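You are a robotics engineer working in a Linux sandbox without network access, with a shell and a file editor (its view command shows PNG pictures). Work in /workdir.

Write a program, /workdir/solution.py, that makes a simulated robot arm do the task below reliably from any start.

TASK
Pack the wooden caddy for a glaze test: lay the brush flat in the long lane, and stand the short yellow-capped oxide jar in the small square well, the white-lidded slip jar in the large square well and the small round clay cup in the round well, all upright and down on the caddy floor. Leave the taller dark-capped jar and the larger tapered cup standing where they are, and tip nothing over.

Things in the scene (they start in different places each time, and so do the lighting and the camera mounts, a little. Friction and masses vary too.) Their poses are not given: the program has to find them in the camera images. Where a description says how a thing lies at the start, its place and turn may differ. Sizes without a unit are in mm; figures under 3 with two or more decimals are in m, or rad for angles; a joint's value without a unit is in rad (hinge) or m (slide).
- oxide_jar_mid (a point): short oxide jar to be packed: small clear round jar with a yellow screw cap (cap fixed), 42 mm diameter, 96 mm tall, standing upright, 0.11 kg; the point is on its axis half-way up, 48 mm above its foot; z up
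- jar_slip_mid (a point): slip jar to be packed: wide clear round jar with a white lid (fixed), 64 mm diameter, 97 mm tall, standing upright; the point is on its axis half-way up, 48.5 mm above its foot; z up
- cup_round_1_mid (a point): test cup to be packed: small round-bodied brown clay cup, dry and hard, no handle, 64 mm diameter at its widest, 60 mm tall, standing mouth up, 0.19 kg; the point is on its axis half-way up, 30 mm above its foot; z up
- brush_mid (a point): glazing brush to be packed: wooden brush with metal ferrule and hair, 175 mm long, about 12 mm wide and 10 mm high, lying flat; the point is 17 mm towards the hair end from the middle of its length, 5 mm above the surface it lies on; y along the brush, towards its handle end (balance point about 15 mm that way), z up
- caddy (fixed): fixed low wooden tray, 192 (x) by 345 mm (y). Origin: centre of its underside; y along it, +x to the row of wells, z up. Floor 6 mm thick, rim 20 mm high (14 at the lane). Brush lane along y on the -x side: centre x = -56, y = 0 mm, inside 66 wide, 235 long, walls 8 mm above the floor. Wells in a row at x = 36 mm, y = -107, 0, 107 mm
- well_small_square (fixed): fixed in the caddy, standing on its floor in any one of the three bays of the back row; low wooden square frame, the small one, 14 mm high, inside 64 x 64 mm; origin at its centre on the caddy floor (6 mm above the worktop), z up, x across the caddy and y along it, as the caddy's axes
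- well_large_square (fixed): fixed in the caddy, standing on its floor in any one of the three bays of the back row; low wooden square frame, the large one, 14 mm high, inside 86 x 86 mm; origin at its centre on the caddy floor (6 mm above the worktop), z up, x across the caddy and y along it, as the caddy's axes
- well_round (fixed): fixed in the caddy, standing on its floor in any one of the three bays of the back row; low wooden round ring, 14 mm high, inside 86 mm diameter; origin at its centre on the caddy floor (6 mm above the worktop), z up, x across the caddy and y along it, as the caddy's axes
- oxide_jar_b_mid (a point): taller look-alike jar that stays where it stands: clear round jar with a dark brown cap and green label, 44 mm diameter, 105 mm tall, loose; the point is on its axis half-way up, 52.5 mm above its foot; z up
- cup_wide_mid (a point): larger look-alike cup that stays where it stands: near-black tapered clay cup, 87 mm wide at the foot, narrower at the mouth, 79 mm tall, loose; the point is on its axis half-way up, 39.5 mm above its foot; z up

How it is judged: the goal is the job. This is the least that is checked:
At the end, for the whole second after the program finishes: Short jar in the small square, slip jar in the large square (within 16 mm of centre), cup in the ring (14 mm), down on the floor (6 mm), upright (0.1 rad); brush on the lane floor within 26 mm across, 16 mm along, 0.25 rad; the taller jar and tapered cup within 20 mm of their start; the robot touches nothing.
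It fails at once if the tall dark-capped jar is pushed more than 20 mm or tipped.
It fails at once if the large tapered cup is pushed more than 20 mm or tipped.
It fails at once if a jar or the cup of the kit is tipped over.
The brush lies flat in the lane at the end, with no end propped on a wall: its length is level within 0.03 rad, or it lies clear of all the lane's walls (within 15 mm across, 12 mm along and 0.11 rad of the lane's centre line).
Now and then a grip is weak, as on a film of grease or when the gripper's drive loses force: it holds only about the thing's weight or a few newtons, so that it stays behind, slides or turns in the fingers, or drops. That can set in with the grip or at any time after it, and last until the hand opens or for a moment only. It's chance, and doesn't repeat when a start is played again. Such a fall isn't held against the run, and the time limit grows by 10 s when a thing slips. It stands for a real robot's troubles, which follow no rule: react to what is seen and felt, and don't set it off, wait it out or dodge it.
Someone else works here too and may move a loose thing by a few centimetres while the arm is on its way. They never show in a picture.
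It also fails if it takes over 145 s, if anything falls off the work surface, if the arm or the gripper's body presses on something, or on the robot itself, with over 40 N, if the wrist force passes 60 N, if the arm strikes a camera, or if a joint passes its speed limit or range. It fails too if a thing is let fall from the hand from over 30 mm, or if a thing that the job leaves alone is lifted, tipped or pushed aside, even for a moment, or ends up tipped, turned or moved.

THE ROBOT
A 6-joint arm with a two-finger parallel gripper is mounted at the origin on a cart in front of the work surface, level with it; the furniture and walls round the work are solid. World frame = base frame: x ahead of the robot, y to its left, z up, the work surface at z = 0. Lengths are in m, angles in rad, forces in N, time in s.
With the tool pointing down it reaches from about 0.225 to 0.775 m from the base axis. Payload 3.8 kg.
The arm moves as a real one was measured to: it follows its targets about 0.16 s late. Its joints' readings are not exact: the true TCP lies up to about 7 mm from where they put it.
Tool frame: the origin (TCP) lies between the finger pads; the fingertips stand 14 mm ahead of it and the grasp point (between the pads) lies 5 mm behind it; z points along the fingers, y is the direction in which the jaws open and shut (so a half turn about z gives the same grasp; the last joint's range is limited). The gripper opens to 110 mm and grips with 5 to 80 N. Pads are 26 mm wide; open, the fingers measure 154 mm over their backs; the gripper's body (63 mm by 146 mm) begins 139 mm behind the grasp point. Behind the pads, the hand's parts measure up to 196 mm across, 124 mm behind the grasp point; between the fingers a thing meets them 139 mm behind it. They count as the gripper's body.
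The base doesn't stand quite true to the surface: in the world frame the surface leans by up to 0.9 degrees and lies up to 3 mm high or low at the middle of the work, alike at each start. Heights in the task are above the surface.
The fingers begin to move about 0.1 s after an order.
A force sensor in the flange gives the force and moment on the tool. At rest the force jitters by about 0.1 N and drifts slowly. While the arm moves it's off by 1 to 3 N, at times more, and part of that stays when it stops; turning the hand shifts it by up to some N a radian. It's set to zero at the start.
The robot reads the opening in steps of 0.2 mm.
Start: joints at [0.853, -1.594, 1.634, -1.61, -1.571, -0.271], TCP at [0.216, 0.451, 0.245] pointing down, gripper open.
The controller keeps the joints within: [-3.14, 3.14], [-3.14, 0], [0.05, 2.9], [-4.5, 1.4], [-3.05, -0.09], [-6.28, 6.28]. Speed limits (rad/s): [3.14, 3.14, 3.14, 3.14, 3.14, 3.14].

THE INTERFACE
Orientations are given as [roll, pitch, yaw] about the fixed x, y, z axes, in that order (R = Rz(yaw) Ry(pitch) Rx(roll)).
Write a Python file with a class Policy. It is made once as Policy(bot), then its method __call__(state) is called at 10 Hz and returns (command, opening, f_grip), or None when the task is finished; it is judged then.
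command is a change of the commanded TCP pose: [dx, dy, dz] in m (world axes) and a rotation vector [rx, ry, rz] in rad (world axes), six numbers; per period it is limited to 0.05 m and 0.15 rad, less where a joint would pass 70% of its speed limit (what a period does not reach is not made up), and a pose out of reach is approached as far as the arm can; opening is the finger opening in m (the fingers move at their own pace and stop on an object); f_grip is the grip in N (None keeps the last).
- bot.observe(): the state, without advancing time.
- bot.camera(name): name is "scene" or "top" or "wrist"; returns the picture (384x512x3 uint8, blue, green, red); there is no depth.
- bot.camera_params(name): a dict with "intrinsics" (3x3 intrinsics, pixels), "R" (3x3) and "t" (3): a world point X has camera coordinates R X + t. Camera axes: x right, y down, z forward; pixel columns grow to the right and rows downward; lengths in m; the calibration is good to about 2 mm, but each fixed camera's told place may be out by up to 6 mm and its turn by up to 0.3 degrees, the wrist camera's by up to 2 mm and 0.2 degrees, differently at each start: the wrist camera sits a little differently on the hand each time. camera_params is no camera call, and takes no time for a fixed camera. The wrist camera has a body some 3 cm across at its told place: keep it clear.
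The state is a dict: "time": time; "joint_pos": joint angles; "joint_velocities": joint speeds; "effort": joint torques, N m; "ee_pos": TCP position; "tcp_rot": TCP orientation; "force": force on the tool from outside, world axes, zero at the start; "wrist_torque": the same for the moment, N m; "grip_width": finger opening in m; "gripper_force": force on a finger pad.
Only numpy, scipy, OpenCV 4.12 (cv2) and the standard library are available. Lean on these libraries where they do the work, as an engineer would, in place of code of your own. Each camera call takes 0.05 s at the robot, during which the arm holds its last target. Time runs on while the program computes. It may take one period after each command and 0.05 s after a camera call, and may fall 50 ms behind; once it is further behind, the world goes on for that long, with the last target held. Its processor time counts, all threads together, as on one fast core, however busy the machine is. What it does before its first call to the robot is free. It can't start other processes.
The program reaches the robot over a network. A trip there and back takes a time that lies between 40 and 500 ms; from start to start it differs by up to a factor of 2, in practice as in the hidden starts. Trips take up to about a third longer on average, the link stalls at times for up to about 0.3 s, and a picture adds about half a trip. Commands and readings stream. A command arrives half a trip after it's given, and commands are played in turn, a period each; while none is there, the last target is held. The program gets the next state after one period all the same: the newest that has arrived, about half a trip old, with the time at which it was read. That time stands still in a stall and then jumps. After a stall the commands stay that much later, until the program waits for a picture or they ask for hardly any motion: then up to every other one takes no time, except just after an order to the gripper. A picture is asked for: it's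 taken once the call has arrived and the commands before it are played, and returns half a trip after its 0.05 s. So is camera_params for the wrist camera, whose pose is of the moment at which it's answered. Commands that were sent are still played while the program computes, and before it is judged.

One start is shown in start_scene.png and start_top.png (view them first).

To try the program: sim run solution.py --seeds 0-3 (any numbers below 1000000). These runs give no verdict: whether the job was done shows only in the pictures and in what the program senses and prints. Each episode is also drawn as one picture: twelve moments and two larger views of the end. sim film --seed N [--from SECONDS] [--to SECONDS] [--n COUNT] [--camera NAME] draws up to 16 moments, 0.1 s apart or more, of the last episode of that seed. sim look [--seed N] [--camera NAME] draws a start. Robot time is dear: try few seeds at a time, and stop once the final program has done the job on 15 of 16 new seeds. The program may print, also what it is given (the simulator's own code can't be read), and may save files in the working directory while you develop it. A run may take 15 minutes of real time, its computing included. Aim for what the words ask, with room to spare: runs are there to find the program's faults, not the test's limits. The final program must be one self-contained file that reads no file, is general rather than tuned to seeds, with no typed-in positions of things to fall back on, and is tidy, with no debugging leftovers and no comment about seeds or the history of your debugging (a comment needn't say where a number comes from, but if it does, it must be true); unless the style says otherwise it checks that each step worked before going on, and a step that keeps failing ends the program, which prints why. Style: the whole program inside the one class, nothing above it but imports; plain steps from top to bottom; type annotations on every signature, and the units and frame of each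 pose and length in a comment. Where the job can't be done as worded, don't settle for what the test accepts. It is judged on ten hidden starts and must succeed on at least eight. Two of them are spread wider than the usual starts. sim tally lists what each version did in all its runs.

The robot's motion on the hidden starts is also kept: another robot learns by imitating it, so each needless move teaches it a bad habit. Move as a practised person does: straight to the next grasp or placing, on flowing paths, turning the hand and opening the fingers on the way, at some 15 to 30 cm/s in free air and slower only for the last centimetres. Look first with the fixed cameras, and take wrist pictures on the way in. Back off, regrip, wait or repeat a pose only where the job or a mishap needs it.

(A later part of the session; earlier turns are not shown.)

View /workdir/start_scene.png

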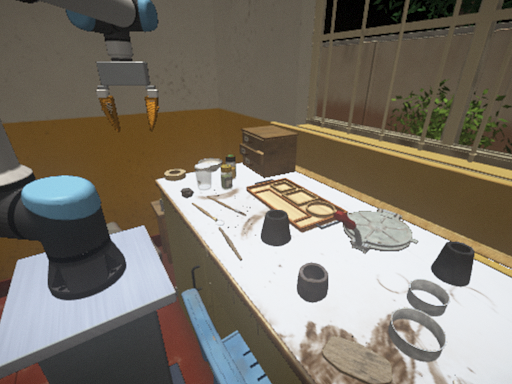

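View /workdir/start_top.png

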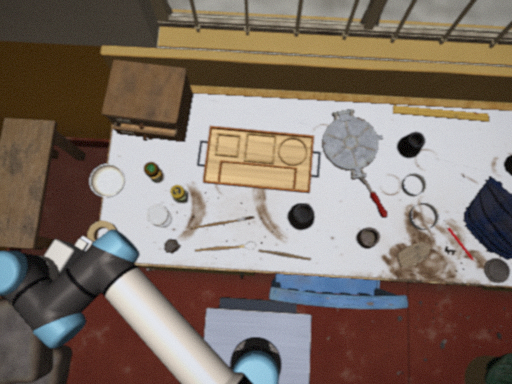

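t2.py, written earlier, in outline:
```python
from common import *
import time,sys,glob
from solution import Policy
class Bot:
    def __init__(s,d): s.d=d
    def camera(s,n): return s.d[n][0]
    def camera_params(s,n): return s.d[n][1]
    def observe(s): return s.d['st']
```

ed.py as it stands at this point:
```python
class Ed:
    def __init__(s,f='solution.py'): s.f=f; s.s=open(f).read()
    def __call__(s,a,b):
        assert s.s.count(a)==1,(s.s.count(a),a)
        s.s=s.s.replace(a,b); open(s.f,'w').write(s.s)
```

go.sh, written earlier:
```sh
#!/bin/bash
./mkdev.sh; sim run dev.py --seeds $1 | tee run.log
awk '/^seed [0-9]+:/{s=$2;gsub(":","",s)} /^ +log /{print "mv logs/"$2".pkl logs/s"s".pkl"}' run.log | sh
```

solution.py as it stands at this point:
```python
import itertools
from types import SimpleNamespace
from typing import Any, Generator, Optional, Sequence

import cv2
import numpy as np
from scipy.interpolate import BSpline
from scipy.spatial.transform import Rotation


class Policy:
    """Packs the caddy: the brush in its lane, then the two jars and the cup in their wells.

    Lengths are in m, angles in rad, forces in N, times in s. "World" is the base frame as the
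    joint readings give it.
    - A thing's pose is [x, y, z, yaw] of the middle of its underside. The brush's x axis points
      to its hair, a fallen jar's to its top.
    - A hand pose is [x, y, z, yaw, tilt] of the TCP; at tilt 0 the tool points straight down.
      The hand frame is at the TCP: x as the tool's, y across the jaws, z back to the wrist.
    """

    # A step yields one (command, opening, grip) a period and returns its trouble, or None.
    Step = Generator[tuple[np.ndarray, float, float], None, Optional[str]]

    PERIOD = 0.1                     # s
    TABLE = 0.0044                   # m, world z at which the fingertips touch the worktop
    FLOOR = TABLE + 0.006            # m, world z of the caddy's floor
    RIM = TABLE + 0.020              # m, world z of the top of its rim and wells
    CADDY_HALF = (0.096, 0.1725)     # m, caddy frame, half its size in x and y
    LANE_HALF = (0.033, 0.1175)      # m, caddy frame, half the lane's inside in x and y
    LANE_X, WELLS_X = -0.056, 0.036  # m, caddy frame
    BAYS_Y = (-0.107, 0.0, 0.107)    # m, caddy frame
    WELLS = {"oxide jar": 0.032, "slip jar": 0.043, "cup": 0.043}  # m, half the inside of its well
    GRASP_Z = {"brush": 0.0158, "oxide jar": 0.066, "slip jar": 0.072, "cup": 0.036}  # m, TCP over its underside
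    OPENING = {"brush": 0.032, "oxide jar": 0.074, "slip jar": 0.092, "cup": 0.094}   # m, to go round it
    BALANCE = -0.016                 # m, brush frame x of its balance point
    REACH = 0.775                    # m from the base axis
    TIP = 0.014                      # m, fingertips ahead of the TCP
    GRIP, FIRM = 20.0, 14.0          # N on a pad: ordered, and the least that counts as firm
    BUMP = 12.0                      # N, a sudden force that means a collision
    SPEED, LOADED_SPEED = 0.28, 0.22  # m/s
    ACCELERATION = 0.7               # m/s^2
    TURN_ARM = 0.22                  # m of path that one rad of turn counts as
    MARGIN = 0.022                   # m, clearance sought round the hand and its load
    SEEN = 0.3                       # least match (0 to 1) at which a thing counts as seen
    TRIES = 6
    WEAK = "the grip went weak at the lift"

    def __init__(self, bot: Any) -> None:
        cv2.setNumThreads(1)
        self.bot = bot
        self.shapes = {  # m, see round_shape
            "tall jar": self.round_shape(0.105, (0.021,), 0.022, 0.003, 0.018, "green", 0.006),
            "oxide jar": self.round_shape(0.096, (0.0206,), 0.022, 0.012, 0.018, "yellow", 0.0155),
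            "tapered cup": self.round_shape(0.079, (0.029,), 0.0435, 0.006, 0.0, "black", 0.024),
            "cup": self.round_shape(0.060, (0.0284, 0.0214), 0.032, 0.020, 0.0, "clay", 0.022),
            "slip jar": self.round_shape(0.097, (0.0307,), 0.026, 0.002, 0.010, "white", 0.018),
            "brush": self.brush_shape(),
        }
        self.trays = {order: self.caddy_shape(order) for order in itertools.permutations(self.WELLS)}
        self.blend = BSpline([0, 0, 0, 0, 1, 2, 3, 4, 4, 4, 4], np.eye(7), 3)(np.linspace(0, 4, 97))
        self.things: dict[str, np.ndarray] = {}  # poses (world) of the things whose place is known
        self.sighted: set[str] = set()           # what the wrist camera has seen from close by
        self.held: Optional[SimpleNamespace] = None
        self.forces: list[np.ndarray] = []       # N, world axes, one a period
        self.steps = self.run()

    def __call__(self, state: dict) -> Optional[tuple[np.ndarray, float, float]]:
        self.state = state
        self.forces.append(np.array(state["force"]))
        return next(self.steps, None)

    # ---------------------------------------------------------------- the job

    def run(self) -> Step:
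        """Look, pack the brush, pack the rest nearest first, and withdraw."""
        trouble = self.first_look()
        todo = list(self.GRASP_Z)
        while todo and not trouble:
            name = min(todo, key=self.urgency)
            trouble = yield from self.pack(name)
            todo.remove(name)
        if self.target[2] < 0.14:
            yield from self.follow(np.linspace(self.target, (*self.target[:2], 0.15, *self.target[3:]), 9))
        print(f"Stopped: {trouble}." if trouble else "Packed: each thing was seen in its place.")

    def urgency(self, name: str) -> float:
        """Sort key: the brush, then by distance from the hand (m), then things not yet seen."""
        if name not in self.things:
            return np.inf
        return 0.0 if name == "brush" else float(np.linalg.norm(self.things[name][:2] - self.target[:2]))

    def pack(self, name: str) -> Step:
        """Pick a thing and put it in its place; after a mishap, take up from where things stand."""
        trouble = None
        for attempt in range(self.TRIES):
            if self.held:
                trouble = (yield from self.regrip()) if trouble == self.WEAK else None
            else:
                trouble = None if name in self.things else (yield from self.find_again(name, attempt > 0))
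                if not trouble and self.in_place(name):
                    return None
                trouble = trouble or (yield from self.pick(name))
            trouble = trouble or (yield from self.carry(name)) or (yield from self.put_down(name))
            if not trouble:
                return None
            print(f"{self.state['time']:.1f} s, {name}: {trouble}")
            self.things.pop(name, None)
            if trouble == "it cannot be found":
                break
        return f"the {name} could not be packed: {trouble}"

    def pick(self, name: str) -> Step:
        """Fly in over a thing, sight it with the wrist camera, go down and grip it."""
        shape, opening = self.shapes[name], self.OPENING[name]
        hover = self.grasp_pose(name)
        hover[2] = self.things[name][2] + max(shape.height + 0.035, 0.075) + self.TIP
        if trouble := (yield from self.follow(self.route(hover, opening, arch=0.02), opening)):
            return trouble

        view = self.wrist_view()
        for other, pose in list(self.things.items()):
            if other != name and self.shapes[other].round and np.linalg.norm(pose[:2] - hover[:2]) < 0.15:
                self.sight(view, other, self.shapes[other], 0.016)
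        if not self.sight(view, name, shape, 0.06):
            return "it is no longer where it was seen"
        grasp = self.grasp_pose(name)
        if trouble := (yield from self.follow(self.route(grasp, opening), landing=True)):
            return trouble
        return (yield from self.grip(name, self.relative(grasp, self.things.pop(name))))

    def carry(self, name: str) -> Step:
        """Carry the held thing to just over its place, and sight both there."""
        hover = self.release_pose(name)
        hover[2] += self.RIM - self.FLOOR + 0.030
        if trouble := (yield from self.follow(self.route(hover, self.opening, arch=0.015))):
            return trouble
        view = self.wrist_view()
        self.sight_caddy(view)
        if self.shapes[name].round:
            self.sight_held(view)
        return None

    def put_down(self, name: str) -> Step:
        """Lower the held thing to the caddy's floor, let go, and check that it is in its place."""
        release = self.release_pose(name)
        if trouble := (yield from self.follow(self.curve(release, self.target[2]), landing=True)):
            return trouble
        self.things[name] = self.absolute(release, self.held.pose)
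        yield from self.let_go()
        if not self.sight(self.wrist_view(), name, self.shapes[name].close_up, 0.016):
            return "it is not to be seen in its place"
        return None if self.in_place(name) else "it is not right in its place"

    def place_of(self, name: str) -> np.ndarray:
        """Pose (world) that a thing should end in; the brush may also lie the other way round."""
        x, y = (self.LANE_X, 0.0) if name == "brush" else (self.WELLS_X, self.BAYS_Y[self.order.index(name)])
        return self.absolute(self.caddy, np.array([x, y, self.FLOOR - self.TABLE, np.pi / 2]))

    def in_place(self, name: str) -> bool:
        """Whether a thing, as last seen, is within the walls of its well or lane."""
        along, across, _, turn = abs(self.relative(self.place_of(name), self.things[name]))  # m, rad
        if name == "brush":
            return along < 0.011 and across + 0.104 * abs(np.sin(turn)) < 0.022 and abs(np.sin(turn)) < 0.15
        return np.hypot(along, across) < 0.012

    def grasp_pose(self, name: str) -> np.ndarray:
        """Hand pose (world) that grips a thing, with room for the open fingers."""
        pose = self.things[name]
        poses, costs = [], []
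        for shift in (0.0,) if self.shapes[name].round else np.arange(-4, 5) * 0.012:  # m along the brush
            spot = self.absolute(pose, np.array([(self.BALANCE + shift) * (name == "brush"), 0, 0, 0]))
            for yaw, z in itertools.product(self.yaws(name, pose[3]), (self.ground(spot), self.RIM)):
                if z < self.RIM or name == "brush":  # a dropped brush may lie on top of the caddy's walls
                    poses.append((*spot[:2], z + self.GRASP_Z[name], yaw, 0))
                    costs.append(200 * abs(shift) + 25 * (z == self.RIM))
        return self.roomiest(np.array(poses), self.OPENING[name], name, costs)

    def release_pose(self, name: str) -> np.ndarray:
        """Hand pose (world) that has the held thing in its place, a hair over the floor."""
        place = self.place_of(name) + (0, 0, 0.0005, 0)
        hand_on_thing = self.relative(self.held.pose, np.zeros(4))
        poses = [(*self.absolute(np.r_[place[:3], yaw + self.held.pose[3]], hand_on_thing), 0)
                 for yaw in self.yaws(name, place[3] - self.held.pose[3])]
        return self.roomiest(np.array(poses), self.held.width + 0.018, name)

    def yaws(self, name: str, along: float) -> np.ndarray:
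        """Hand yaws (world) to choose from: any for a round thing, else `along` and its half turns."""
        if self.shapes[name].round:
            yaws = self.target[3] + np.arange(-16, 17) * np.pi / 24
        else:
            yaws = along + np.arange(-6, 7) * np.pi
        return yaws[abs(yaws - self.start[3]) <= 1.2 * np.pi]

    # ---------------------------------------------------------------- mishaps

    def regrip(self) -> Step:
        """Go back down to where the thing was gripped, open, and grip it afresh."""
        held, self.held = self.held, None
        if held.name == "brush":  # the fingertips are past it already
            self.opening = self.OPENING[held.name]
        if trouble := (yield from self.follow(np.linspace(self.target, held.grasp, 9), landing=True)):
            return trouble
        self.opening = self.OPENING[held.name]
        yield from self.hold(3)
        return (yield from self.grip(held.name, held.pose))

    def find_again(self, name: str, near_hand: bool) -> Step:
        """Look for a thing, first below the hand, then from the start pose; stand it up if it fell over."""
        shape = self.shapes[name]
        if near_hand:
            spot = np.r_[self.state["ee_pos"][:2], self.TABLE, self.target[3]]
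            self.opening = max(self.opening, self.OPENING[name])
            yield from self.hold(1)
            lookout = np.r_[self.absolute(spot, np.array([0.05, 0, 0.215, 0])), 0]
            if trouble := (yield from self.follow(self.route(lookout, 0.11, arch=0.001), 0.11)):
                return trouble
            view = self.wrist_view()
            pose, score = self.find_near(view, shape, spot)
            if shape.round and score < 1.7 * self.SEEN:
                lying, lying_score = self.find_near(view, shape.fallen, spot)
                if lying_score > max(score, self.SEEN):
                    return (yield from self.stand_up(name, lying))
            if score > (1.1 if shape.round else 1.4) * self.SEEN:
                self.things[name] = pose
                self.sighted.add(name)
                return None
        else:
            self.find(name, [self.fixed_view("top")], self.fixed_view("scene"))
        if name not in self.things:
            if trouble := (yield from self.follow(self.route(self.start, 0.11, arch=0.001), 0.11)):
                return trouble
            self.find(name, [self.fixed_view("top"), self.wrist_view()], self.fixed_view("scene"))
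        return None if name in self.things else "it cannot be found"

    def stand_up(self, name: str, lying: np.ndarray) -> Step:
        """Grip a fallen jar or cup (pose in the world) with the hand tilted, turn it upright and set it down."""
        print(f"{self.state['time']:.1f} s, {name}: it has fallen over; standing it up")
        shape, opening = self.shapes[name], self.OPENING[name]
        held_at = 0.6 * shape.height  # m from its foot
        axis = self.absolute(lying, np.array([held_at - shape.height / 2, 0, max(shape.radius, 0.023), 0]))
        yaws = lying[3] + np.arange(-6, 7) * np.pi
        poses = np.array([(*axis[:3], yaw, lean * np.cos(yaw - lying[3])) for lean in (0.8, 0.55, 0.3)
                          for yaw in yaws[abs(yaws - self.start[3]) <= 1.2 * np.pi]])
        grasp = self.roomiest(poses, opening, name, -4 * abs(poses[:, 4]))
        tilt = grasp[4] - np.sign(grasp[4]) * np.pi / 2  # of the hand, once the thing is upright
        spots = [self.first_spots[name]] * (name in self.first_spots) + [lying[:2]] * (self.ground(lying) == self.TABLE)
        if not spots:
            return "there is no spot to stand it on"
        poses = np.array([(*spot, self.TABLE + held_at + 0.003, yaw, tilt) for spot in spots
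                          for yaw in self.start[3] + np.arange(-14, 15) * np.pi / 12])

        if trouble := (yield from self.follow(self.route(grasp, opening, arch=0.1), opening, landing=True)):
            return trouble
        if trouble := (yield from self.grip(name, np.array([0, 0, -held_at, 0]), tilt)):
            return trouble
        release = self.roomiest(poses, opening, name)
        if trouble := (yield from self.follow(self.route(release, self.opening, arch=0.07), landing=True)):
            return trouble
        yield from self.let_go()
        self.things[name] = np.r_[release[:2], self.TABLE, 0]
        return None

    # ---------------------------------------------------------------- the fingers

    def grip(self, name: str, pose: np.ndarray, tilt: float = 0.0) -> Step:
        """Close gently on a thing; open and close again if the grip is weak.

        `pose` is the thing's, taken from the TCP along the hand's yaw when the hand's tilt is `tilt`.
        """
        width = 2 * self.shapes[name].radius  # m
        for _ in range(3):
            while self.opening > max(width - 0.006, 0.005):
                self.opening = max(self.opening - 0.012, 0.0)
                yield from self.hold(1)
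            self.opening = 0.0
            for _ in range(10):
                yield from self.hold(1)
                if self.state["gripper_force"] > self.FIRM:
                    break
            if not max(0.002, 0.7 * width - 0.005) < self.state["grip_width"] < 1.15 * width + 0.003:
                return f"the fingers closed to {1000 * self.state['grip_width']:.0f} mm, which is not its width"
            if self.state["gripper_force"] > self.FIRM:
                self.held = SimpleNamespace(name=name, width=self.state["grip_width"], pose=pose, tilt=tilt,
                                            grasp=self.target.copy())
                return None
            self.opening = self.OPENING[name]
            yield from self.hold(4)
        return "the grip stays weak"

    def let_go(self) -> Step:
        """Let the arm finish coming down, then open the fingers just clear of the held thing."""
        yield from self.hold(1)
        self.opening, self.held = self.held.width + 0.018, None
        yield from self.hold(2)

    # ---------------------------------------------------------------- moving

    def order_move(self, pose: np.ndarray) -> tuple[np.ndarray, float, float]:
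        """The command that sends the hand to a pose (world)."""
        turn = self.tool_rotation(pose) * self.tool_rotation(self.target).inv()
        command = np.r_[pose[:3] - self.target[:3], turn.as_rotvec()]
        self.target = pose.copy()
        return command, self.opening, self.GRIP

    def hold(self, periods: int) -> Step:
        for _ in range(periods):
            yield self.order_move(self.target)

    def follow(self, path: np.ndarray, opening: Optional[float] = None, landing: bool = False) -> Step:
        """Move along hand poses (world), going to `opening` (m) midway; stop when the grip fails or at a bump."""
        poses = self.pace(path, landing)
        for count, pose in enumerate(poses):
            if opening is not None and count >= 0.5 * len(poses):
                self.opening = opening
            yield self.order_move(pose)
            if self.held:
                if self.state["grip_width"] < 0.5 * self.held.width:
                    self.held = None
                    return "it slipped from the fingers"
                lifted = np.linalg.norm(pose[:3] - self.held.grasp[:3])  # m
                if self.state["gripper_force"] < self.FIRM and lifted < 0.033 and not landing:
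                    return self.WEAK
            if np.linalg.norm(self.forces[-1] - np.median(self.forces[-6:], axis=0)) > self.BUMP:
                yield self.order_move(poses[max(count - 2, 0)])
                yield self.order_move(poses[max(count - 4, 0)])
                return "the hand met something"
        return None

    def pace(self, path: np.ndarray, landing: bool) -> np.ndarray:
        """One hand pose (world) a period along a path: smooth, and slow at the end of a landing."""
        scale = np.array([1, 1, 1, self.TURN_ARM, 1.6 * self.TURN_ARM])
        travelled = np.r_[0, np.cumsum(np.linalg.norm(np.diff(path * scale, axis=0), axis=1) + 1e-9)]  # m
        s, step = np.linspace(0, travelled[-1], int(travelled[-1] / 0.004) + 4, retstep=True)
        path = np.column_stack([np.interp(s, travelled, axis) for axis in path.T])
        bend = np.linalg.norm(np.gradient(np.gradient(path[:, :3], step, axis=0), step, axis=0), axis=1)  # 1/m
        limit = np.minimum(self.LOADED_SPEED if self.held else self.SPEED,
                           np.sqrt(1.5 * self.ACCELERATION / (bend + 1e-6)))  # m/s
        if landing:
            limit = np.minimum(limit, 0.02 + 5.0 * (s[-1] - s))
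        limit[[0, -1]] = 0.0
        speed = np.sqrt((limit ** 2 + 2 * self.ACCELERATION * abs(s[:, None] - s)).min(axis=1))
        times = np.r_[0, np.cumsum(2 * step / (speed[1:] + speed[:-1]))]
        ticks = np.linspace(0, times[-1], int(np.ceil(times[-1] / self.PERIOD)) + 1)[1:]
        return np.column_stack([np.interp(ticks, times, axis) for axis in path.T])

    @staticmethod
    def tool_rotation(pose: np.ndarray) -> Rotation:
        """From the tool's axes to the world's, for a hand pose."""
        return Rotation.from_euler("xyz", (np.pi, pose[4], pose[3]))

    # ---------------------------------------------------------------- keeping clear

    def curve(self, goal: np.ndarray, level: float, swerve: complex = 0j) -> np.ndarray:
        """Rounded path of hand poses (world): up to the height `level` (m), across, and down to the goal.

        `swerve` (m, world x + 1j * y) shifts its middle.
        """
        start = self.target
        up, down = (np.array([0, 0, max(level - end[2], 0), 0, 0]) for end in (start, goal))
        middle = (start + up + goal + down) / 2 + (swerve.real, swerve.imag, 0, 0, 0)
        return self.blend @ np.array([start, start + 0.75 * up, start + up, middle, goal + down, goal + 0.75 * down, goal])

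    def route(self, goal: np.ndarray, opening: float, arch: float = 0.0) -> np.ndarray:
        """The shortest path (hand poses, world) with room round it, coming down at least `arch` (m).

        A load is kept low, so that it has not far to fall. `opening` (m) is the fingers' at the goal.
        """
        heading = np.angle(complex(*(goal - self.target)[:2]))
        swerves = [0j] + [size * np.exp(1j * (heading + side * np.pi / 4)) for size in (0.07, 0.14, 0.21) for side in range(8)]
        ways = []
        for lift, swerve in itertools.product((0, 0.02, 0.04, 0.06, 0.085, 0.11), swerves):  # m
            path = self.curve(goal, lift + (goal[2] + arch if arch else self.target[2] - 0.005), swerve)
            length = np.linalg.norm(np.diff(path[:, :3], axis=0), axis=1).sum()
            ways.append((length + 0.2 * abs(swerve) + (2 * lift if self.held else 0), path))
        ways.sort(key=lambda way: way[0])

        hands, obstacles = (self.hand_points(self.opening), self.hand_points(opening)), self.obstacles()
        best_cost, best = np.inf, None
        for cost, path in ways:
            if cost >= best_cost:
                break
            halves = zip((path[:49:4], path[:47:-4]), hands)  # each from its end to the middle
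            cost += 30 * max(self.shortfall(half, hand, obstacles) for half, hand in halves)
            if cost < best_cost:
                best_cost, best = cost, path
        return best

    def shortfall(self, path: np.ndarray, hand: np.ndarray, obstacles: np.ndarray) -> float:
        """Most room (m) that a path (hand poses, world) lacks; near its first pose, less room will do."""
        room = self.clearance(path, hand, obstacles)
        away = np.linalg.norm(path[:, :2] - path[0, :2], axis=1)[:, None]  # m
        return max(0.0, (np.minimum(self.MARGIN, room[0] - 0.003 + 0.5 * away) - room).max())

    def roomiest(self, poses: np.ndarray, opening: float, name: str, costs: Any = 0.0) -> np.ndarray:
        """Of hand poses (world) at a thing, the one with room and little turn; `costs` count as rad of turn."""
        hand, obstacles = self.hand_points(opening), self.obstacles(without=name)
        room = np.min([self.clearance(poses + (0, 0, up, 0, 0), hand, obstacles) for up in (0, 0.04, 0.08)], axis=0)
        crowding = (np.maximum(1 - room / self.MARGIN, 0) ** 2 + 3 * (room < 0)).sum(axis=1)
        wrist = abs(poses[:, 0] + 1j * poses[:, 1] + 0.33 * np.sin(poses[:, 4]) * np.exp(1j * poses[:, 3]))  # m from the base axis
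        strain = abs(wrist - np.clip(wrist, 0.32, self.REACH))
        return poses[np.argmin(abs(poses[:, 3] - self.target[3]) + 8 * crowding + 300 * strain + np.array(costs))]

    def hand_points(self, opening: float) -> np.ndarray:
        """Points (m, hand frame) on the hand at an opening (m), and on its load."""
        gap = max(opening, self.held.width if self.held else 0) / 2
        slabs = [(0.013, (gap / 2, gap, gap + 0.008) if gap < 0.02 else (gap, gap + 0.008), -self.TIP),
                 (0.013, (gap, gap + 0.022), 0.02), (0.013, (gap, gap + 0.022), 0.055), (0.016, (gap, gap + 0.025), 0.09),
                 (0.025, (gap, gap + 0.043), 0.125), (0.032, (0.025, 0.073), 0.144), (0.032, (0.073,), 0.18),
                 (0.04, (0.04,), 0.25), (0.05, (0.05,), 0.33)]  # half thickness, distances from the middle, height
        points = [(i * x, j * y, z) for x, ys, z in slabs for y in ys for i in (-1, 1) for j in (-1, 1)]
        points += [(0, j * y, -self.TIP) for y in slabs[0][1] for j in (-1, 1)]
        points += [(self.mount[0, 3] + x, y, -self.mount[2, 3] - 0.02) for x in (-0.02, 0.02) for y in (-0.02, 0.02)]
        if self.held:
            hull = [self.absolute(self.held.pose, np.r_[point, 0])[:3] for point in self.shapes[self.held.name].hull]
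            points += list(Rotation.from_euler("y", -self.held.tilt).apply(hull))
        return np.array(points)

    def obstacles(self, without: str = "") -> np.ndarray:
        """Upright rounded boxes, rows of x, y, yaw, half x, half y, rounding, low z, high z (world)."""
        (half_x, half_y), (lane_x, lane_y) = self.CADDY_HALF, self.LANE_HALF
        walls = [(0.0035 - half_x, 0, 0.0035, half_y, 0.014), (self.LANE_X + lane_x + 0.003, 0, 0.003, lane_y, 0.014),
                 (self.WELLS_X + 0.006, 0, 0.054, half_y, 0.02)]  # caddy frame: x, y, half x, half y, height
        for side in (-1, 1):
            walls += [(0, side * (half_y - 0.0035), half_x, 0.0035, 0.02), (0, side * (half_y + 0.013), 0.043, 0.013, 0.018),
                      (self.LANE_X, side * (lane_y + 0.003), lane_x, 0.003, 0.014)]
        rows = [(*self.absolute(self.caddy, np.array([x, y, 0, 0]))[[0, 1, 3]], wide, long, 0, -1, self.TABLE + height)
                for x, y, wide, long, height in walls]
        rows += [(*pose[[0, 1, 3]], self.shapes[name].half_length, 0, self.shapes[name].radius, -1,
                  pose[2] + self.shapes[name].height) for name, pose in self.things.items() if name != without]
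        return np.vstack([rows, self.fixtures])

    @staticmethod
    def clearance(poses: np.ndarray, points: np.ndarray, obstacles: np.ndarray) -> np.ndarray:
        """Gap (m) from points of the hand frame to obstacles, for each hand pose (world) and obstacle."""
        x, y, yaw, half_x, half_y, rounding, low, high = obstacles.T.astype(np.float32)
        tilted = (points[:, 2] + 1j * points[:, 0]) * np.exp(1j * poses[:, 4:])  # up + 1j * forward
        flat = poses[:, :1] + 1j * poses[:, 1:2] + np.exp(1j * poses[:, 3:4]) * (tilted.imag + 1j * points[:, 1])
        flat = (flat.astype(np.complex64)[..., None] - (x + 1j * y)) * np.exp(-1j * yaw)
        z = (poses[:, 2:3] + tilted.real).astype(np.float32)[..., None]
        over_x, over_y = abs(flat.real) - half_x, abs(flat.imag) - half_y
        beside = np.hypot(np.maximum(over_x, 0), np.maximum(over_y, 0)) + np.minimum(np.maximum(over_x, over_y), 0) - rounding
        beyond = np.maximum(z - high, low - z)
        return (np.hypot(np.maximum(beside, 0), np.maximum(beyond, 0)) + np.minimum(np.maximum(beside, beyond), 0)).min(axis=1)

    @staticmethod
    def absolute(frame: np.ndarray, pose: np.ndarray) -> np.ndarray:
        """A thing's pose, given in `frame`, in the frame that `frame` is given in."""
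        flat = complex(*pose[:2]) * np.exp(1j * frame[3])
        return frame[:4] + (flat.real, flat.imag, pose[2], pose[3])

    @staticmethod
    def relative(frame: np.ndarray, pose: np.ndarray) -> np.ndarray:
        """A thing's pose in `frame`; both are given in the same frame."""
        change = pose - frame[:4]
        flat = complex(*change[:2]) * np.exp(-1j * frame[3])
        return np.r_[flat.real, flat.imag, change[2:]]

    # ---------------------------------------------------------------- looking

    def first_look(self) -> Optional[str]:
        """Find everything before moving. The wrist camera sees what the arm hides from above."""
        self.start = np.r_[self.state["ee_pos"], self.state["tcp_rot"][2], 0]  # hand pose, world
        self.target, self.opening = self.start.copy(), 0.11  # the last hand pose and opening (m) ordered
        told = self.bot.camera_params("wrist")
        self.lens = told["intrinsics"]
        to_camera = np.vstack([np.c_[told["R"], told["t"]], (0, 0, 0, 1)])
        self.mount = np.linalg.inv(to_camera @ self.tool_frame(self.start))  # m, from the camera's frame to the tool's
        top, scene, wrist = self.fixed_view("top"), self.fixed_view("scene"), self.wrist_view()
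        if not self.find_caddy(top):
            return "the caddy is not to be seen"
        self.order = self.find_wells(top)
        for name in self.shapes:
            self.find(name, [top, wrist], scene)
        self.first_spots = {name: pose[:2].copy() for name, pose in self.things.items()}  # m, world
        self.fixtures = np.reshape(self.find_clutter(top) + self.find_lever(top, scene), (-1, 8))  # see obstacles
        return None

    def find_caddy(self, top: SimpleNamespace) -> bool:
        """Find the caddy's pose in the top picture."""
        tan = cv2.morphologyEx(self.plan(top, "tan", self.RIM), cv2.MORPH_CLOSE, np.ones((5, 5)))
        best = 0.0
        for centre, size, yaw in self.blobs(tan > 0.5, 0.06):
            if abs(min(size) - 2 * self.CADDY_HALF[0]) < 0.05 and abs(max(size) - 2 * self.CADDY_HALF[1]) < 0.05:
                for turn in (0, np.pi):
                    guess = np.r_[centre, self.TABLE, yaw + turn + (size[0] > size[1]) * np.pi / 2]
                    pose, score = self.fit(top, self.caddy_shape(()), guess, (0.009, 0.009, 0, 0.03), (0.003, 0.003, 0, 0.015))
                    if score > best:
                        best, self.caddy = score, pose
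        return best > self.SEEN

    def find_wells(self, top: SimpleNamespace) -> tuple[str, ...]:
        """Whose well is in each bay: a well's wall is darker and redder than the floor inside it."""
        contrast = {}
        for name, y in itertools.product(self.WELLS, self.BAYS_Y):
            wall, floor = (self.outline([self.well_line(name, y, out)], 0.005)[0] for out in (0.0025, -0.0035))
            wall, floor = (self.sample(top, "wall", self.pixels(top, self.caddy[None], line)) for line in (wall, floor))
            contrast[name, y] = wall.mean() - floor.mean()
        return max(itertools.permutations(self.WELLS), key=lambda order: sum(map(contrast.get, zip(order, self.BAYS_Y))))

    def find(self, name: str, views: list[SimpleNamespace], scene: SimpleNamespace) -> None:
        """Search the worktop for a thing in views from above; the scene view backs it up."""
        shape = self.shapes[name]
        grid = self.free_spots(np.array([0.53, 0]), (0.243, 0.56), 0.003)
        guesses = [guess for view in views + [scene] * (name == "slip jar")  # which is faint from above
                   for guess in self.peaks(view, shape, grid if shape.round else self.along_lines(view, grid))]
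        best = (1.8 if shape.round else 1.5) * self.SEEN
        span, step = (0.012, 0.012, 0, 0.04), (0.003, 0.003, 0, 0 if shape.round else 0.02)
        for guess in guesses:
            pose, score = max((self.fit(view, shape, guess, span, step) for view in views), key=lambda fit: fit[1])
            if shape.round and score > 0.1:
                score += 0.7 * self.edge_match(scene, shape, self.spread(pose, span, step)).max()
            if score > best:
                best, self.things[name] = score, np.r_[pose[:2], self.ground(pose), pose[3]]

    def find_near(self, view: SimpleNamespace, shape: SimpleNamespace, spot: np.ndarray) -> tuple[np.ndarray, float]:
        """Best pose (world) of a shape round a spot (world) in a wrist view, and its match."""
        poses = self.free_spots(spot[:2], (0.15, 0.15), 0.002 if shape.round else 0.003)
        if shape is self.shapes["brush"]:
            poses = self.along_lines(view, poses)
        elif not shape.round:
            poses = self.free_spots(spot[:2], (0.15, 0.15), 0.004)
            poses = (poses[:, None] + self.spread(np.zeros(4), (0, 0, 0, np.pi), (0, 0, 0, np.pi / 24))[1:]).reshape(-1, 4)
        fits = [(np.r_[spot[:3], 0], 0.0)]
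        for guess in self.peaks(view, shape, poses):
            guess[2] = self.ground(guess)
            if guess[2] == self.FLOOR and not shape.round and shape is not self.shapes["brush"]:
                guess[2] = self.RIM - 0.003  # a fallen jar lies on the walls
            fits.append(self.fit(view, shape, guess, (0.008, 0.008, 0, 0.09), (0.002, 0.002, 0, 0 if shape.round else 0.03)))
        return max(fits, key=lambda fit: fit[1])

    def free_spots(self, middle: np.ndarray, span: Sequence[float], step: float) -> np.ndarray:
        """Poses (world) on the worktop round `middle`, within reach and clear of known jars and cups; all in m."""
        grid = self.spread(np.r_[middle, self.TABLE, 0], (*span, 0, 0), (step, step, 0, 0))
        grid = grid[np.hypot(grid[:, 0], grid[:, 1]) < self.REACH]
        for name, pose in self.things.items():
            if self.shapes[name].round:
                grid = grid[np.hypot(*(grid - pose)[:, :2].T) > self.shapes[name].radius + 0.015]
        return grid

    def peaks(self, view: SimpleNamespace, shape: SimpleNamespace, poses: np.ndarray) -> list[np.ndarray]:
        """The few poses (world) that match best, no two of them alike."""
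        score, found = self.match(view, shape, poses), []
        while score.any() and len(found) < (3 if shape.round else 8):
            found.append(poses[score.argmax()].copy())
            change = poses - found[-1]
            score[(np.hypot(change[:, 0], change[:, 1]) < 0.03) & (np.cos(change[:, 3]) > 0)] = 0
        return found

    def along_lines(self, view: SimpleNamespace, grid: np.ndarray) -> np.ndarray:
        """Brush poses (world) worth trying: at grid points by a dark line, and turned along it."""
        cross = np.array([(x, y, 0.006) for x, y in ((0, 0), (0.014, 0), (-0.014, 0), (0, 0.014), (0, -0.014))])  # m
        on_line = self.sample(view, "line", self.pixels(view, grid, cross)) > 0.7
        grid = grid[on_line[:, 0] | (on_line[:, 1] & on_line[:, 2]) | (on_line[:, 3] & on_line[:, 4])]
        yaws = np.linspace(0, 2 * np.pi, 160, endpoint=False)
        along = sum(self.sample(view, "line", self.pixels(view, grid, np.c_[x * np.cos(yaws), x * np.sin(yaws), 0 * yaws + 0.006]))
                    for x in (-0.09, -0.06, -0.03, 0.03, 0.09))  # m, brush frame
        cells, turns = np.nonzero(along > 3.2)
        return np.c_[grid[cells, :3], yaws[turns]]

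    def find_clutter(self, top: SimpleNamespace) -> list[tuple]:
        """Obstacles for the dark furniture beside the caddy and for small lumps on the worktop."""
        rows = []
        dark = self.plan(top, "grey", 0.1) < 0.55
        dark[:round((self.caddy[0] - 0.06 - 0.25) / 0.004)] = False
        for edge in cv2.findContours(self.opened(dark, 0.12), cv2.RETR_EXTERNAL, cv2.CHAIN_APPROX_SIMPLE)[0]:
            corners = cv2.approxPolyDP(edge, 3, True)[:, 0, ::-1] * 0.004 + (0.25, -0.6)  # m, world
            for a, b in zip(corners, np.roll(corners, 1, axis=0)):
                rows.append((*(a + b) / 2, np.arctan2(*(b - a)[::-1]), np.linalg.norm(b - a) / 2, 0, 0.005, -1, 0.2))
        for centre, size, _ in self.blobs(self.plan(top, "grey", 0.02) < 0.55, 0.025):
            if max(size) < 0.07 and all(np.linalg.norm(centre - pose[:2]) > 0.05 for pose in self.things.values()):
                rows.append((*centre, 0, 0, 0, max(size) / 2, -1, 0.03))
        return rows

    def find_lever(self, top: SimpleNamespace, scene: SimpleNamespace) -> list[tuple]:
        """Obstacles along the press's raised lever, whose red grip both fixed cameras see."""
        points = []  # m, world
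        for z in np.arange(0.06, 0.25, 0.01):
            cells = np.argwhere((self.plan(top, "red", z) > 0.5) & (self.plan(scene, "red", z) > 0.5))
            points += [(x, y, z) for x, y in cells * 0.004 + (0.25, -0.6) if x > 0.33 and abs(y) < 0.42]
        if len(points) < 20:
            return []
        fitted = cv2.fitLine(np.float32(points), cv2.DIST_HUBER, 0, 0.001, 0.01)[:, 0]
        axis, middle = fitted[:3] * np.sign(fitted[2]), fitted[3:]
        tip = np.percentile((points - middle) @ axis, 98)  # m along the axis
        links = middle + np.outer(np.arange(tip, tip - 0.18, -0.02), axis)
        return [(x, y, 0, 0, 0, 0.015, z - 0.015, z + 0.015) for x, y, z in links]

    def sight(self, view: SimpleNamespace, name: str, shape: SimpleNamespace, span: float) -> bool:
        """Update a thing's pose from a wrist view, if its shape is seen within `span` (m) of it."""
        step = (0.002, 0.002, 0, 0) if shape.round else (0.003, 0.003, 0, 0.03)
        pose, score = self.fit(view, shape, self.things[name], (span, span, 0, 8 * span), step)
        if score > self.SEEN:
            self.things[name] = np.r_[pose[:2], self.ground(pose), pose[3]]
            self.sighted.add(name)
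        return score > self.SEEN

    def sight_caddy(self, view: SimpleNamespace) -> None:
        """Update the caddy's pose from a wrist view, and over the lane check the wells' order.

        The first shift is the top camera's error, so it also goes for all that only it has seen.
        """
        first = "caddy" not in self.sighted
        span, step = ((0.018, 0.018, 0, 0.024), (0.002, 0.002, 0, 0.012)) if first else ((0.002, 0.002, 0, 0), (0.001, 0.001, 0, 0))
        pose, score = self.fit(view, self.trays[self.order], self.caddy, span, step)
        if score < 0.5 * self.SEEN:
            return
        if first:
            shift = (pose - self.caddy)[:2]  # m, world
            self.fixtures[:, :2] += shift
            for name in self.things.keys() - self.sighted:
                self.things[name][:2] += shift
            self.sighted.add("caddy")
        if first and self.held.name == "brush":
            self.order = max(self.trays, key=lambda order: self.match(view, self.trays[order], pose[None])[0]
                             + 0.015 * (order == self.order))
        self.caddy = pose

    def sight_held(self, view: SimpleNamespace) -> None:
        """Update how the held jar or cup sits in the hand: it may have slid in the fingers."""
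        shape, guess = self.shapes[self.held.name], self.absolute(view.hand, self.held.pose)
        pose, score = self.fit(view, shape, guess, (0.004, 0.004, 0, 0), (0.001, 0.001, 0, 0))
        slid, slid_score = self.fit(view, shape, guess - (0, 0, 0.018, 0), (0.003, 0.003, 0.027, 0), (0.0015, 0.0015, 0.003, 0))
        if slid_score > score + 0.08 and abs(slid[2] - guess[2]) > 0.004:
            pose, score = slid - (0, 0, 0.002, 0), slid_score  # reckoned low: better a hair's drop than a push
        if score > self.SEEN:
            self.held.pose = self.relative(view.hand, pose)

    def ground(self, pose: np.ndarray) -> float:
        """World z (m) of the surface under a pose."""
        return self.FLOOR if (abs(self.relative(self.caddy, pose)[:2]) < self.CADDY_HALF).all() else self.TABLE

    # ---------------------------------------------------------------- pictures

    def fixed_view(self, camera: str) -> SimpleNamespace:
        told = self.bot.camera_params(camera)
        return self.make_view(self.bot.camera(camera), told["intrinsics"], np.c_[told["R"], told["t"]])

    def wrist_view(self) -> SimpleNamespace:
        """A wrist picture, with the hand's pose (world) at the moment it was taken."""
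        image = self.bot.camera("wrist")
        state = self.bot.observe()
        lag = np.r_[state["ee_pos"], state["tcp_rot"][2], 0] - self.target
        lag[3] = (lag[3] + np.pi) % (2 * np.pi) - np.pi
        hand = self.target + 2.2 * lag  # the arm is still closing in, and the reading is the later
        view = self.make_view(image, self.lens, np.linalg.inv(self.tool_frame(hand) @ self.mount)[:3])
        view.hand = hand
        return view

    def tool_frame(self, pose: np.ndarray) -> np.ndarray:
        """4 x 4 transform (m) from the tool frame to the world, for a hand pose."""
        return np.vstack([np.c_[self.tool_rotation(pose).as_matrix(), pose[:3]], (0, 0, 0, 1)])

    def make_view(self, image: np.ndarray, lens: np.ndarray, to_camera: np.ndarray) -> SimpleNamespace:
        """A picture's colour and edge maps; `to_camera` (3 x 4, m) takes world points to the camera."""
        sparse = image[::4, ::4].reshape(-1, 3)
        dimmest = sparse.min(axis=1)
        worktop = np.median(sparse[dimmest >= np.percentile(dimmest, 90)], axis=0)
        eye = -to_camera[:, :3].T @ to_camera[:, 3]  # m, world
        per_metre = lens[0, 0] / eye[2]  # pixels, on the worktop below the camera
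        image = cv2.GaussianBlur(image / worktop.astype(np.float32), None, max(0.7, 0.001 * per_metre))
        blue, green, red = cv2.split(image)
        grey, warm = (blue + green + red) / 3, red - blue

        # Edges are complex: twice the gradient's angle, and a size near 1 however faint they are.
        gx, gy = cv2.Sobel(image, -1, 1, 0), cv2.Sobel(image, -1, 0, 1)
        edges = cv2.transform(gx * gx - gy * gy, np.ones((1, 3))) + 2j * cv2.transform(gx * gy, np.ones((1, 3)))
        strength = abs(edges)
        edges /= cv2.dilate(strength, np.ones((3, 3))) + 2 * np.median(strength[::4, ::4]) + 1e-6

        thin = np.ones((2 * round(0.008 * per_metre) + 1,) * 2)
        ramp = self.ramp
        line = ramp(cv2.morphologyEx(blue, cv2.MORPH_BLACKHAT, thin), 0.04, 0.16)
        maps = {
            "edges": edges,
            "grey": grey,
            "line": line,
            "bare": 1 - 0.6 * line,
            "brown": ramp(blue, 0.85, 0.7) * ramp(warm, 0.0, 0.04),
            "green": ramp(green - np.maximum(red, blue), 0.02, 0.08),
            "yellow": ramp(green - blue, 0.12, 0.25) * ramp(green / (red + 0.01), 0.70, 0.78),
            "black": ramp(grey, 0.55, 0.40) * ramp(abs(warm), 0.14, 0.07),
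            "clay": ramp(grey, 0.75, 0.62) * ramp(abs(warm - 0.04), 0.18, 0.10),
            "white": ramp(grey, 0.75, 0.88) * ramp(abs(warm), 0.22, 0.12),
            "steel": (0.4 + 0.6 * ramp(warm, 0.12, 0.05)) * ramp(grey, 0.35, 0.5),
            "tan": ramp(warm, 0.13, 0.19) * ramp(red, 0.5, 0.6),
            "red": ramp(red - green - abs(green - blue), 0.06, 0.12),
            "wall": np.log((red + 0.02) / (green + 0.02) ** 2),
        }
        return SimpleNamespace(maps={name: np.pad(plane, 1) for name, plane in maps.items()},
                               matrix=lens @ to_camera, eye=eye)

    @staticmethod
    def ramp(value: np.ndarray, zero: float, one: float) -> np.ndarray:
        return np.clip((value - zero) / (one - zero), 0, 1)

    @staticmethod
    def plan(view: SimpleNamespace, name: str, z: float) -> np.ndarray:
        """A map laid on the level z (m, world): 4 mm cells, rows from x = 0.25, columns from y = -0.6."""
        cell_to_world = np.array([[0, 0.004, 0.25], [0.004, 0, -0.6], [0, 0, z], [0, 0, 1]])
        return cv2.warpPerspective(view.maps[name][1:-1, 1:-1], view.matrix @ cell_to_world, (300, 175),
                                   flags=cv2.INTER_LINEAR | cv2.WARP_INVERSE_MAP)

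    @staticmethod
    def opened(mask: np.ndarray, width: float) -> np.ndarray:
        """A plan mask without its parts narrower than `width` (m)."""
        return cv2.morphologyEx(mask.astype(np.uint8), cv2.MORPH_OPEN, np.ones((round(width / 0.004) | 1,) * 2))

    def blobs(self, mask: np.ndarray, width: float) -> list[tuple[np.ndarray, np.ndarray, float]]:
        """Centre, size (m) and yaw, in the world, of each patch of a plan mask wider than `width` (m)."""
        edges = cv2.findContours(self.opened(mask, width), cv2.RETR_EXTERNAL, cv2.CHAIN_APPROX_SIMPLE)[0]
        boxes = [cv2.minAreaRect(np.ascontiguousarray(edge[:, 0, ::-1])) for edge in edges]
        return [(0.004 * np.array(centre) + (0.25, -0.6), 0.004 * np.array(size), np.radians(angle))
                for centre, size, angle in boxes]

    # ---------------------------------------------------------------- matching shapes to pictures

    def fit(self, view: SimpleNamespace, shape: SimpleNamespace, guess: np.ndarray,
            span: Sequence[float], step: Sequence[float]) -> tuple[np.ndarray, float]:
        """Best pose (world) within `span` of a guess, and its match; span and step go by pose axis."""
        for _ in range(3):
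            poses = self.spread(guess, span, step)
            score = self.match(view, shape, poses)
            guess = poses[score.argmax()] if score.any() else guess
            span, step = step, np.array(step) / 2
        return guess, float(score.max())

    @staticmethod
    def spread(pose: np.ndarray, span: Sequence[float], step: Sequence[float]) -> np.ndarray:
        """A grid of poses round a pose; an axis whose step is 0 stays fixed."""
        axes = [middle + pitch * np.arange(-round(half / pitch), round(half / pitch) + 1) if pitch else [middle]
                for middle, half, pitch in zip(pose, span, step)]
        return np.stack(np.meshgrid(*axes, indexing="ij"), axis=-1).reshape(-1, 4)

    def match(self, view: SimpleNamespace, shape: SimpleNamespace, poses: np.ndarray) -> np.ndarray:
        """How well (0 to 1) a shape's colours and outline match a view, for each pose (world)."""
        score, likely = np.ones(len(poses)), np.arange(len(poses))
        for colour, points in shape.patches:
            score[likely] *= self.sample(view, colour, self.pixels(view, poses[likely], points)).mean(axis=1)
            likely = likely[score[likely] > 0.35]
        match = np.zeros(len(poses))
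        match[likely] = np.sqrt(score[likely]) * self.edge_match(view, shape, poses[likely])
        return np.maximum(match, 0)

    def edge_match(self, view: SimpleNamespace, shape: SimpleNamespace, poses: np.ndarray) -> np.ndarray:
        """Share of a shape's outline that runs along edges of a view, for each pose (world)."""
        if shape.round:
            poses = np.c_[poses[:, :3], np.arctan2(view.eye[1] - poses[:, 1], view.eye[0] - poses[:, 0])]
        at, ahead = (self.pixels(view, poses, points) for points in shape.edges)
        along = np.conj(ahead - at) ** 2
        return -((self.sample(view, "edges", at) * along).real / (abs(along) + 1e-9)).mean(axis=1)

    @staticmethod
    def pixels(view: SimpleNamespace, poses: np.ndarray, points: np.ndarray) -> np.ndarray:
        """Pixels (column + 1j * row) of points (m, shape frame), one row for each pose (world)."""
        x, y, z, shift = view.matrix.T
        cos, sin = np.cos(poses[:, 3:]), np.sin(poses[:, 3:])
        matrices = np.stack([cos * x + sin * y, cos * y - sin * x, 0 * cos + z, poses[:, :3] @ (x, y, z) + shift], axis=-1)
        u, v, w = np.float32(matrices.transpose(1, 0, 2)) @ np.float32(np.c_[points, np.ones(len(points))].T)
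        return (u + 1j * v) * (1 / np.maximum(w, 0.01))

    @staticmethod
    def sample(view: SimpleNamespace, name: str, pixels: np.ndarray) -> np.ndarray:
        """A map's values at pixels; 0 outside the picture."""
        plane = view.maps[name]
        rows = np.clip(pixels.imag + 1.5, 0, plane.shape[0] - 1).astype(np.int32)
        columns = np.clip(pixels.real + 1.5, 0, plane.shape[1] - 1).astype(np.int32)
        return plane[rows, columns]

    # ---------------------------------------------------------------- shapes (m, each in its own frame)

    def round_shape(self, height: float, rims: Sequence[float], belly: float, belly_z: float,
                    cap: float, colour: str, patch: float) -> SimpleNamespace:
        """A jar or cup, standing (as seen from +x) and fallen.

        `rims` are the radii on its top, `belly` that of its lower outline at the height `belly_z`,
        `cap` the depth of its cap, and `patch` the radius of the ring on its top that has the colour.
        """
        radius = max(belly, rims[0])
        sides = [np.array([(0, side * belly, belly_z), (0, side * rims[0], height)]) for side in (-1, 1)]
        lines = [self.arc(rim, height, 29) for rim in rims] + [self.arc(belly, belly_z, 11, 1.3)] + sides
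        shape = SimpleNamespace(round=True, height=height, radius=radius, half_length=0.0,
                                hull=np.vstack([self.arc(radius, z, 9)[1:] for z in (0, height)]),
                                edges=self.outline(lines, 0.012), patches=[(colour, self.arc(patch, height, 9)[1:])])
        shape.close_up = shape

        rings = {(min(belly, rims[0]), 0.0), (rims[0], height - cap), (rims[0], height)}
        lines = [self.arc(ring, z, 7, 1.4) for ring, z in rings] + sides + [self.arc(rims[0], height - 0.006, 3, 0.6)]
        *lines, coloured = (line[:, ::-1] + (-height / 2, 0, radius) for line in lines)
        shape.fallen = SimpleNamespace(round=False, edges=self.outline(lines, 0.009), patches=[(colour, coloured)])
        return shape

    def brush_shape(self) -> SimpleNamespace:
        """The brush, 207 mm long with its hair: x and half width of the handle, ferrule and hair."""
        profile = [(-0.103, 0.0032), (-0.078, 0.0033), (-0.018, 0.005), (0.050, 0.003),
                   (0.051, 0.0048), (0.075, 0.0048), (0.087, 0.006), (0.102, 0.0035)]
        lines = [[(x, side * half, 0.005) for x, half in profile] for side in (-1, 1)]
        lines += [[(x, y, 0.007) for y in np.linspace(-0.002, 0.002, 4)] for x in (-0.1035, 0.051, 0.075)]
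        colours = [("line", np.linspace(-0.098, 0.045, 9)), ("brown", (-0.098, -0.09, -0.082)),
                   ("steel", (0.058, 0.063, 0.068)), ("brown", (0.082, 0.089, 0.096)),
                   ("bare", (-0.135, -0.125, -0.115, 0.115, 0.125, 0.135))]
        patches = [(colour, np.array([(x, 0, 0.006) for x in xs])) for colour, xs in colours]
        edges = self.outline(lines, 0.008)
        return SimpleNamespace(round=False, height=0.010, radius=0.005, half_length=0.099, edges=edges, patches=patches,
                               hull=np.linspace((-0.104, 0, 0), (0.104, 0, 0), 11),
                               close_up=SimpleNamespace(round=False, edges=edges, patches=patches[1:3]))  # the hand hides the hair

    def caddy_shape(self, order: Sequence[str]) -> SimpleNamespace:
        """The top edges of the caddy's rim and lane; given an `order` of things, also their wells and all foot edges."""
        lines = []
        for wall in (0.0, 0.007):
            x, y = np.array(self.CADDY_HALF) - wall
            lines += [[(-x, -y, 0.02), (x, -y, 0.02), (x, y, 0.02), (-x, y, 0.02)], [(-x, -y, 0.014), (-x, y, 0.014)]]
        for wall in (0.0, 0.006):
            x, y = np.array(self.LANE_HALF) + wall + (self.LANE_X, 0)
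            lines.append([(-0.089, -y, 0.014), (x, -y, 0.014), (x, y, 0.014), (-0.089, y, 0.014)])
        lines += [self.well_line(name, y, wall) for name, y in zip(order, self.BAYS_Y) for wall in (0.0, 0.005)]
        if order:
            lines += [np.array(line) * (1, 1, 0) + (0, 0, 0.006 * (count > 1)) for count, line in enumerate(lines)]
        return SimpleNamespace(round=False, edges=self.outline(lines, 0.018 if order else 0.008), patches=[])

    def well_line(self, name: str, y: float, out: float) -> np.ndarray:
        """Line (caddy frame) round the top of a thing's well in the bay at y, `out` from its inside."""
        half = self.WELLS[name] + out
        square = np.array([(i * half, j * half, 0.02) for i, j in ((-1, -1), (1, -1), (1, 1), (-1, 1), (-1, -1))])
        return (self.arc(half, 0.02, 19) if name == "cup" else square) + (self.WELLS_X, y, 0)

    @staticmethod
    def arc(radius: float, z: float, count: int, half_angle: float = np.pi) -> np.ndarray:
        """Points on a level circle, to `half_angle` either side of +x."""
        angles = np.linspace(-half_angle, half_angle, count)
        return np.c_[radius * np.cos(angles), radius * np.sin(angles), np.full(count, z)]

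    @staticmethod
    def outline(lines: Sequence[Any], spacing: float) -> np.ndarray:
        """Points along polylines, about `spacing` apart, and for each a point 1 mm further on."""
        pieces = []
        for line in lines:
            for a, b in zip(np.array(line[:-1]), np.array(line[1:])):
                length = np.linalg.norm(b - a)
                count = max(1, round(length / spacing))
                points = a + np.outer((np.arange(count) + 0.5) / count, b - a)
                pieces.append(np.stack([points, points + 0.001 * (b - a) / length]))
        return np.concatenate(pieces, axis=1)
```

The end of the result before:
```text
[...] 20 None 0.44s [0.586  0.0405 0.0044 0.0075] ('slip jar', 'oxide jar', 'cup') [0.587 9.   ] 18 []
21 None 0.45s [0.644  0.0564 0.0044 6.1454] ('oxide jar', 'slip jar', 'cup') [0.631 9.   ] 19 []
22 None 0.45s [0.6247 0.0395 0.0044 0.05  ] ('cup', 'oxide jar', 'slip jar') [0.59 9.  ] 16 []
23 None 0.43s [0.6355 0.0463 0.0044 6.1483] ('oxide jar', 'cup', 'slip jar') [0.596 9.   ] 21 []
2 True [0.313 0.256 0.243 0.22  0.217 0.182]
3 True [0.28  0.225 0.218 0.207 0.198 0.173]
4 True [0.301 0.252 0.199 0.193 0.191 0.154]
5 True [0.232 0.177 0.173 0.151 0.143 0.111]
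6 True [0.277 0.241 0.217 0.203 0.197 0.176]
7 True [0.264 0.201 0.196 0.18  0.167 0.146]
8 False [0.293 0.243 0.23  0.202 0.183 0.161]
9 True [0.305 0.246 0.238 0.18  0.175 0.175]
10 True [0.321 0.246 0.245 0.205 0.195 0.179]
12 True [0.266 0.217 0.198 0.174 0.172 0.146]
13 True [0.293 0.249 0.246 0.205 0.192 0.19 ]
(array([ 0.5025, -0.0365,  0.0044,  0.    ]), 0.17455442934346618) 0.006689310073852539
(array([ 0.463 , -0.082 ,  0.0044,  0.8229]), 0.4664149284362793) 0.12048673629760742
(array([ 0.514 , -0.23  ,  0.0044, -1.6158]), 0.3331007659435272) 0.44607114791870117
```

```bash
cd /workdir; export OMP_NUM_THREADS=1 OPENBLAS_NUM_THREADS=1; cat > t10.py <<'E'
from t2 import *
import itertools
from types import SimpleNamespace as NS
R=[]
for k in range(24):
    P,d,r,t=start(k);top=P.fixed_view('top')
    def con(p):
        S={}
        for n,y in itertools.product(P.WELLS,P.BAYS_Y):
            a,b=(P.sample(top,'wall',P.pixels(top,p[None],P.outline([P.well_line(n,y,o)],.005)[0])).mean() for o in (.0025,-.0035));S[n,y]=a-b
        s=sorted((sum(S[x] for x in zip(o,P.BAYS_Y)) for o in P.trays),reverse=True);return s[0],s[1]/s[0]
    x,y=.0925,.169;lx,ly=-.02,.1205
    pts=P.outline([[(-x,-y,.02),(x,-y,.02),(x,y,.02),(-x,y,.02)],[(-x,-y,.014),(-x,y,.014)],[(-.089,-ly,.014),(lx,-ly,.014),(lx,ly,.014),(-.089,ly,.014)]],.005)[0]-(0,0,.004)
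    G=P.spread(P.caddy,(.009,.009,0,.03),(.001,.001,0,.005));q=G[P.sample(top,'wall',P.pixels(top,G,pts)).mean(1).argmax()]
    R.append((*con(P.caddy),*con(q)));print(k,np.round((q-P.caddy)*1e3,1),np.round(R[-1],2))
print(np.mean(R,0),np.max(R,0))
E
python3 t10.py
```

```text
0 [ 1.  2.  0. 15.] [0.44 0.57 0.44 0.63]
1 [ 0.  2.  0. 10.] [0.39 0.58 0.41 0.63]
2 [1. 0. 0. 0.] [0.54 0.48 0.44 0.49]
3 [ 2.  2.  0. 10.] [0.31 0.51 0.12 0.96]
4 [0. 3. 0. 0.] [0.38 0.56 0.47 0.47]
5 [ 0. -2.  0. -5.] [0.34 0.65 0.35 0.66]
6 [1. 2. 0. 0.] [0.24 0.48 0.16 0.55]
7 [0. 1. 0. 0.] [0.32 0.55 0.34 0.53]
8 [0. 3. 0. 0.] [0.17 0.51 0.15 0.79]
9 [1. 0. 0. 0.] [0.88 0.58 0.75 0.61]
10 [ 0. -5.  0.  0.] [0.35 0.56 0.38 0.59]
11 [ 2.  2.  0. -5.] [0.46 0.5  0.31 0.57]
12 [  0.   0.   0. -10.] [0.62 0.54 0.6  0.49]
13 [ 1. -1.  0.  0.] [0.32 0.54 0.27 0.64]
14 [0. 2. 0. 0.] [0.2  0.47 0.23 0.49]
15 [ 0. -3.  0.  0.] [0.17 0.57 0.19 0.67]
16 [ 1. -3.  0.  5.] [0.41 0.6  0.38 0.49]
17 [0. 2. 0. 5.] [0.19 0.84 0.23 0.6 ]
18 [ 0.  3.  0. 10.] [0.32 0.57 0.32 0.57]
19 [0. 2. 0. 5.] [0.65 0.53 0.68 0.52]
20 [0. 2. 0. 0.] [0.4  0.54 0.47 0.51]
21 [ 1.  0.  0. -5.] [0.63 0.49 0.58 0.51]
22 [ 0.  0.  0. -5.] [0.4  0.51 0.4  0.47]
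23 [ 1.  1.  0. -5.] [0.62 0.51 0.57 0.48]
[0.4064 0.552  0.3855 0.5801] [0.885  0.8429 0.751  0.9616]
```

```bash
cd /workdir; export OMP_NUM_THREADS=1 OPENBLAS_NUM_THREADS=1; python3 - <<'E'
from ed import Ed
rep=Ed()
rep('''        contrast = {}
''','''        poses, contrast = self.spread(self.caddy, (0.002, 0.004, 0, 0), (0.001, 0.001, 0, 0)), {}
''')
rep('''self.pixels(top, self.caddy[None], line)) for line in (wall, floor))
            contrast[name, y] = wall.mean() - floor.mean()
        return max(itertools.permutations(self.WELLS), key=lambda order: sum(map(contrast.get, zip(order, self.BAYS_Y))))
''','''self.pixels(top, poses, line)) for line in (wall, floor))
            contrast[name, y] = wall.mean(axis=1) - floor.mean(axis=1)
        return max(self.trays, key=lambda order: sum(contrast[bay] for bay in zip(order, self.BAYS_Y)).max())
''')
E
python3 t2.py 'range(24)' | grep -o "('.*')" | sed "s/ jar//g" | paste - - - - ; ./go.sh 14-17
```

```text
('cup', 'oxide', 'slip')	('slip', 'cup', 'oxide')	('slip', 'oxide', 'cup')	('oxide', 'slip', 'cup')
('slip', 'cup', 'oxide')	('cup', 'oxide', 'slip')	('slip', 'oxide', 'cup')	('oxide', 'slip', 'cup')
('slip', 'oxide', 'cup')	('cup', 'slip', 'oxide')	('slip', 'oxide', 'cup')	('oxide', 'cup', 'slip')
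('slip', 'cup', 'oxide')	('cup', 'slip', 'oxide')	('slip', 'oxide', 'cup')	('cup', 'oxide', 'slip')
('slip', 'cup', 'oxide')	('oxide', 'cup', 'slip')	('oxide', 'cup', 'slip')	('slip', 'cup', 'oxide')
('slip', 'oxide', 'cup')	('oxide', 'slip', 'cup')	('cup', 'oxide', 'slip')	('oxide', 'cup', 'slip')
seed 14: ran (32.22 s, 0.54 s of it while the program computed)
  peaks (forces smoothed over 0.04 s; joint_speed as a share of its limit): {'wrist_N': 4.52, 'joint_speed': 0.33}
  printed:
    Packed: each thing was seen in its place.
    log 24719572
seed 15: ran (33.14 s, 0.56 s of it while the program computed)
  peaks (forces smoothed over 0.04 s; joint_speed as a share of its limit): {'wrist_N': 4.6, 'joint_speed': 0.32}
  printed:
    Packed: each thing was seen in its place.
    log 24719731
seed 16: ran (31.19 s, 0.53 s of it while the program computed)
  peaks (forces smoothed over 0.04 s; joint_speed as a share of its limit): {'wrist_N': 17.63, 'joint_speed': 0.35}; upsets: ['oxide_jar was moved 20 mm at 2.0 s']
  printed:
    Packed: each thing was seen in its place.
    log 24719591
seed 17: ran (31.03 s, 0.53 s of it while the program computed)
  peaks (forces smoothed over 0.04 s; joint_speed as a share of its limit): {'wrist_N': 4.53, 'joint_speed': 0.3}
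  printed:
    Packed: each thing was seen in its place.
    log 24719805
seed 14 drawn, picture: /workdir/pics/film_48_14.png
seed 15 drawn, picture: /workdir/pics/film_48_15.png
seed 16 drawn, picture: /workdir/pics/film_48_16.png
seed 17 drawn, picture: /workdir/pics/film_48_17.png
4 run
```

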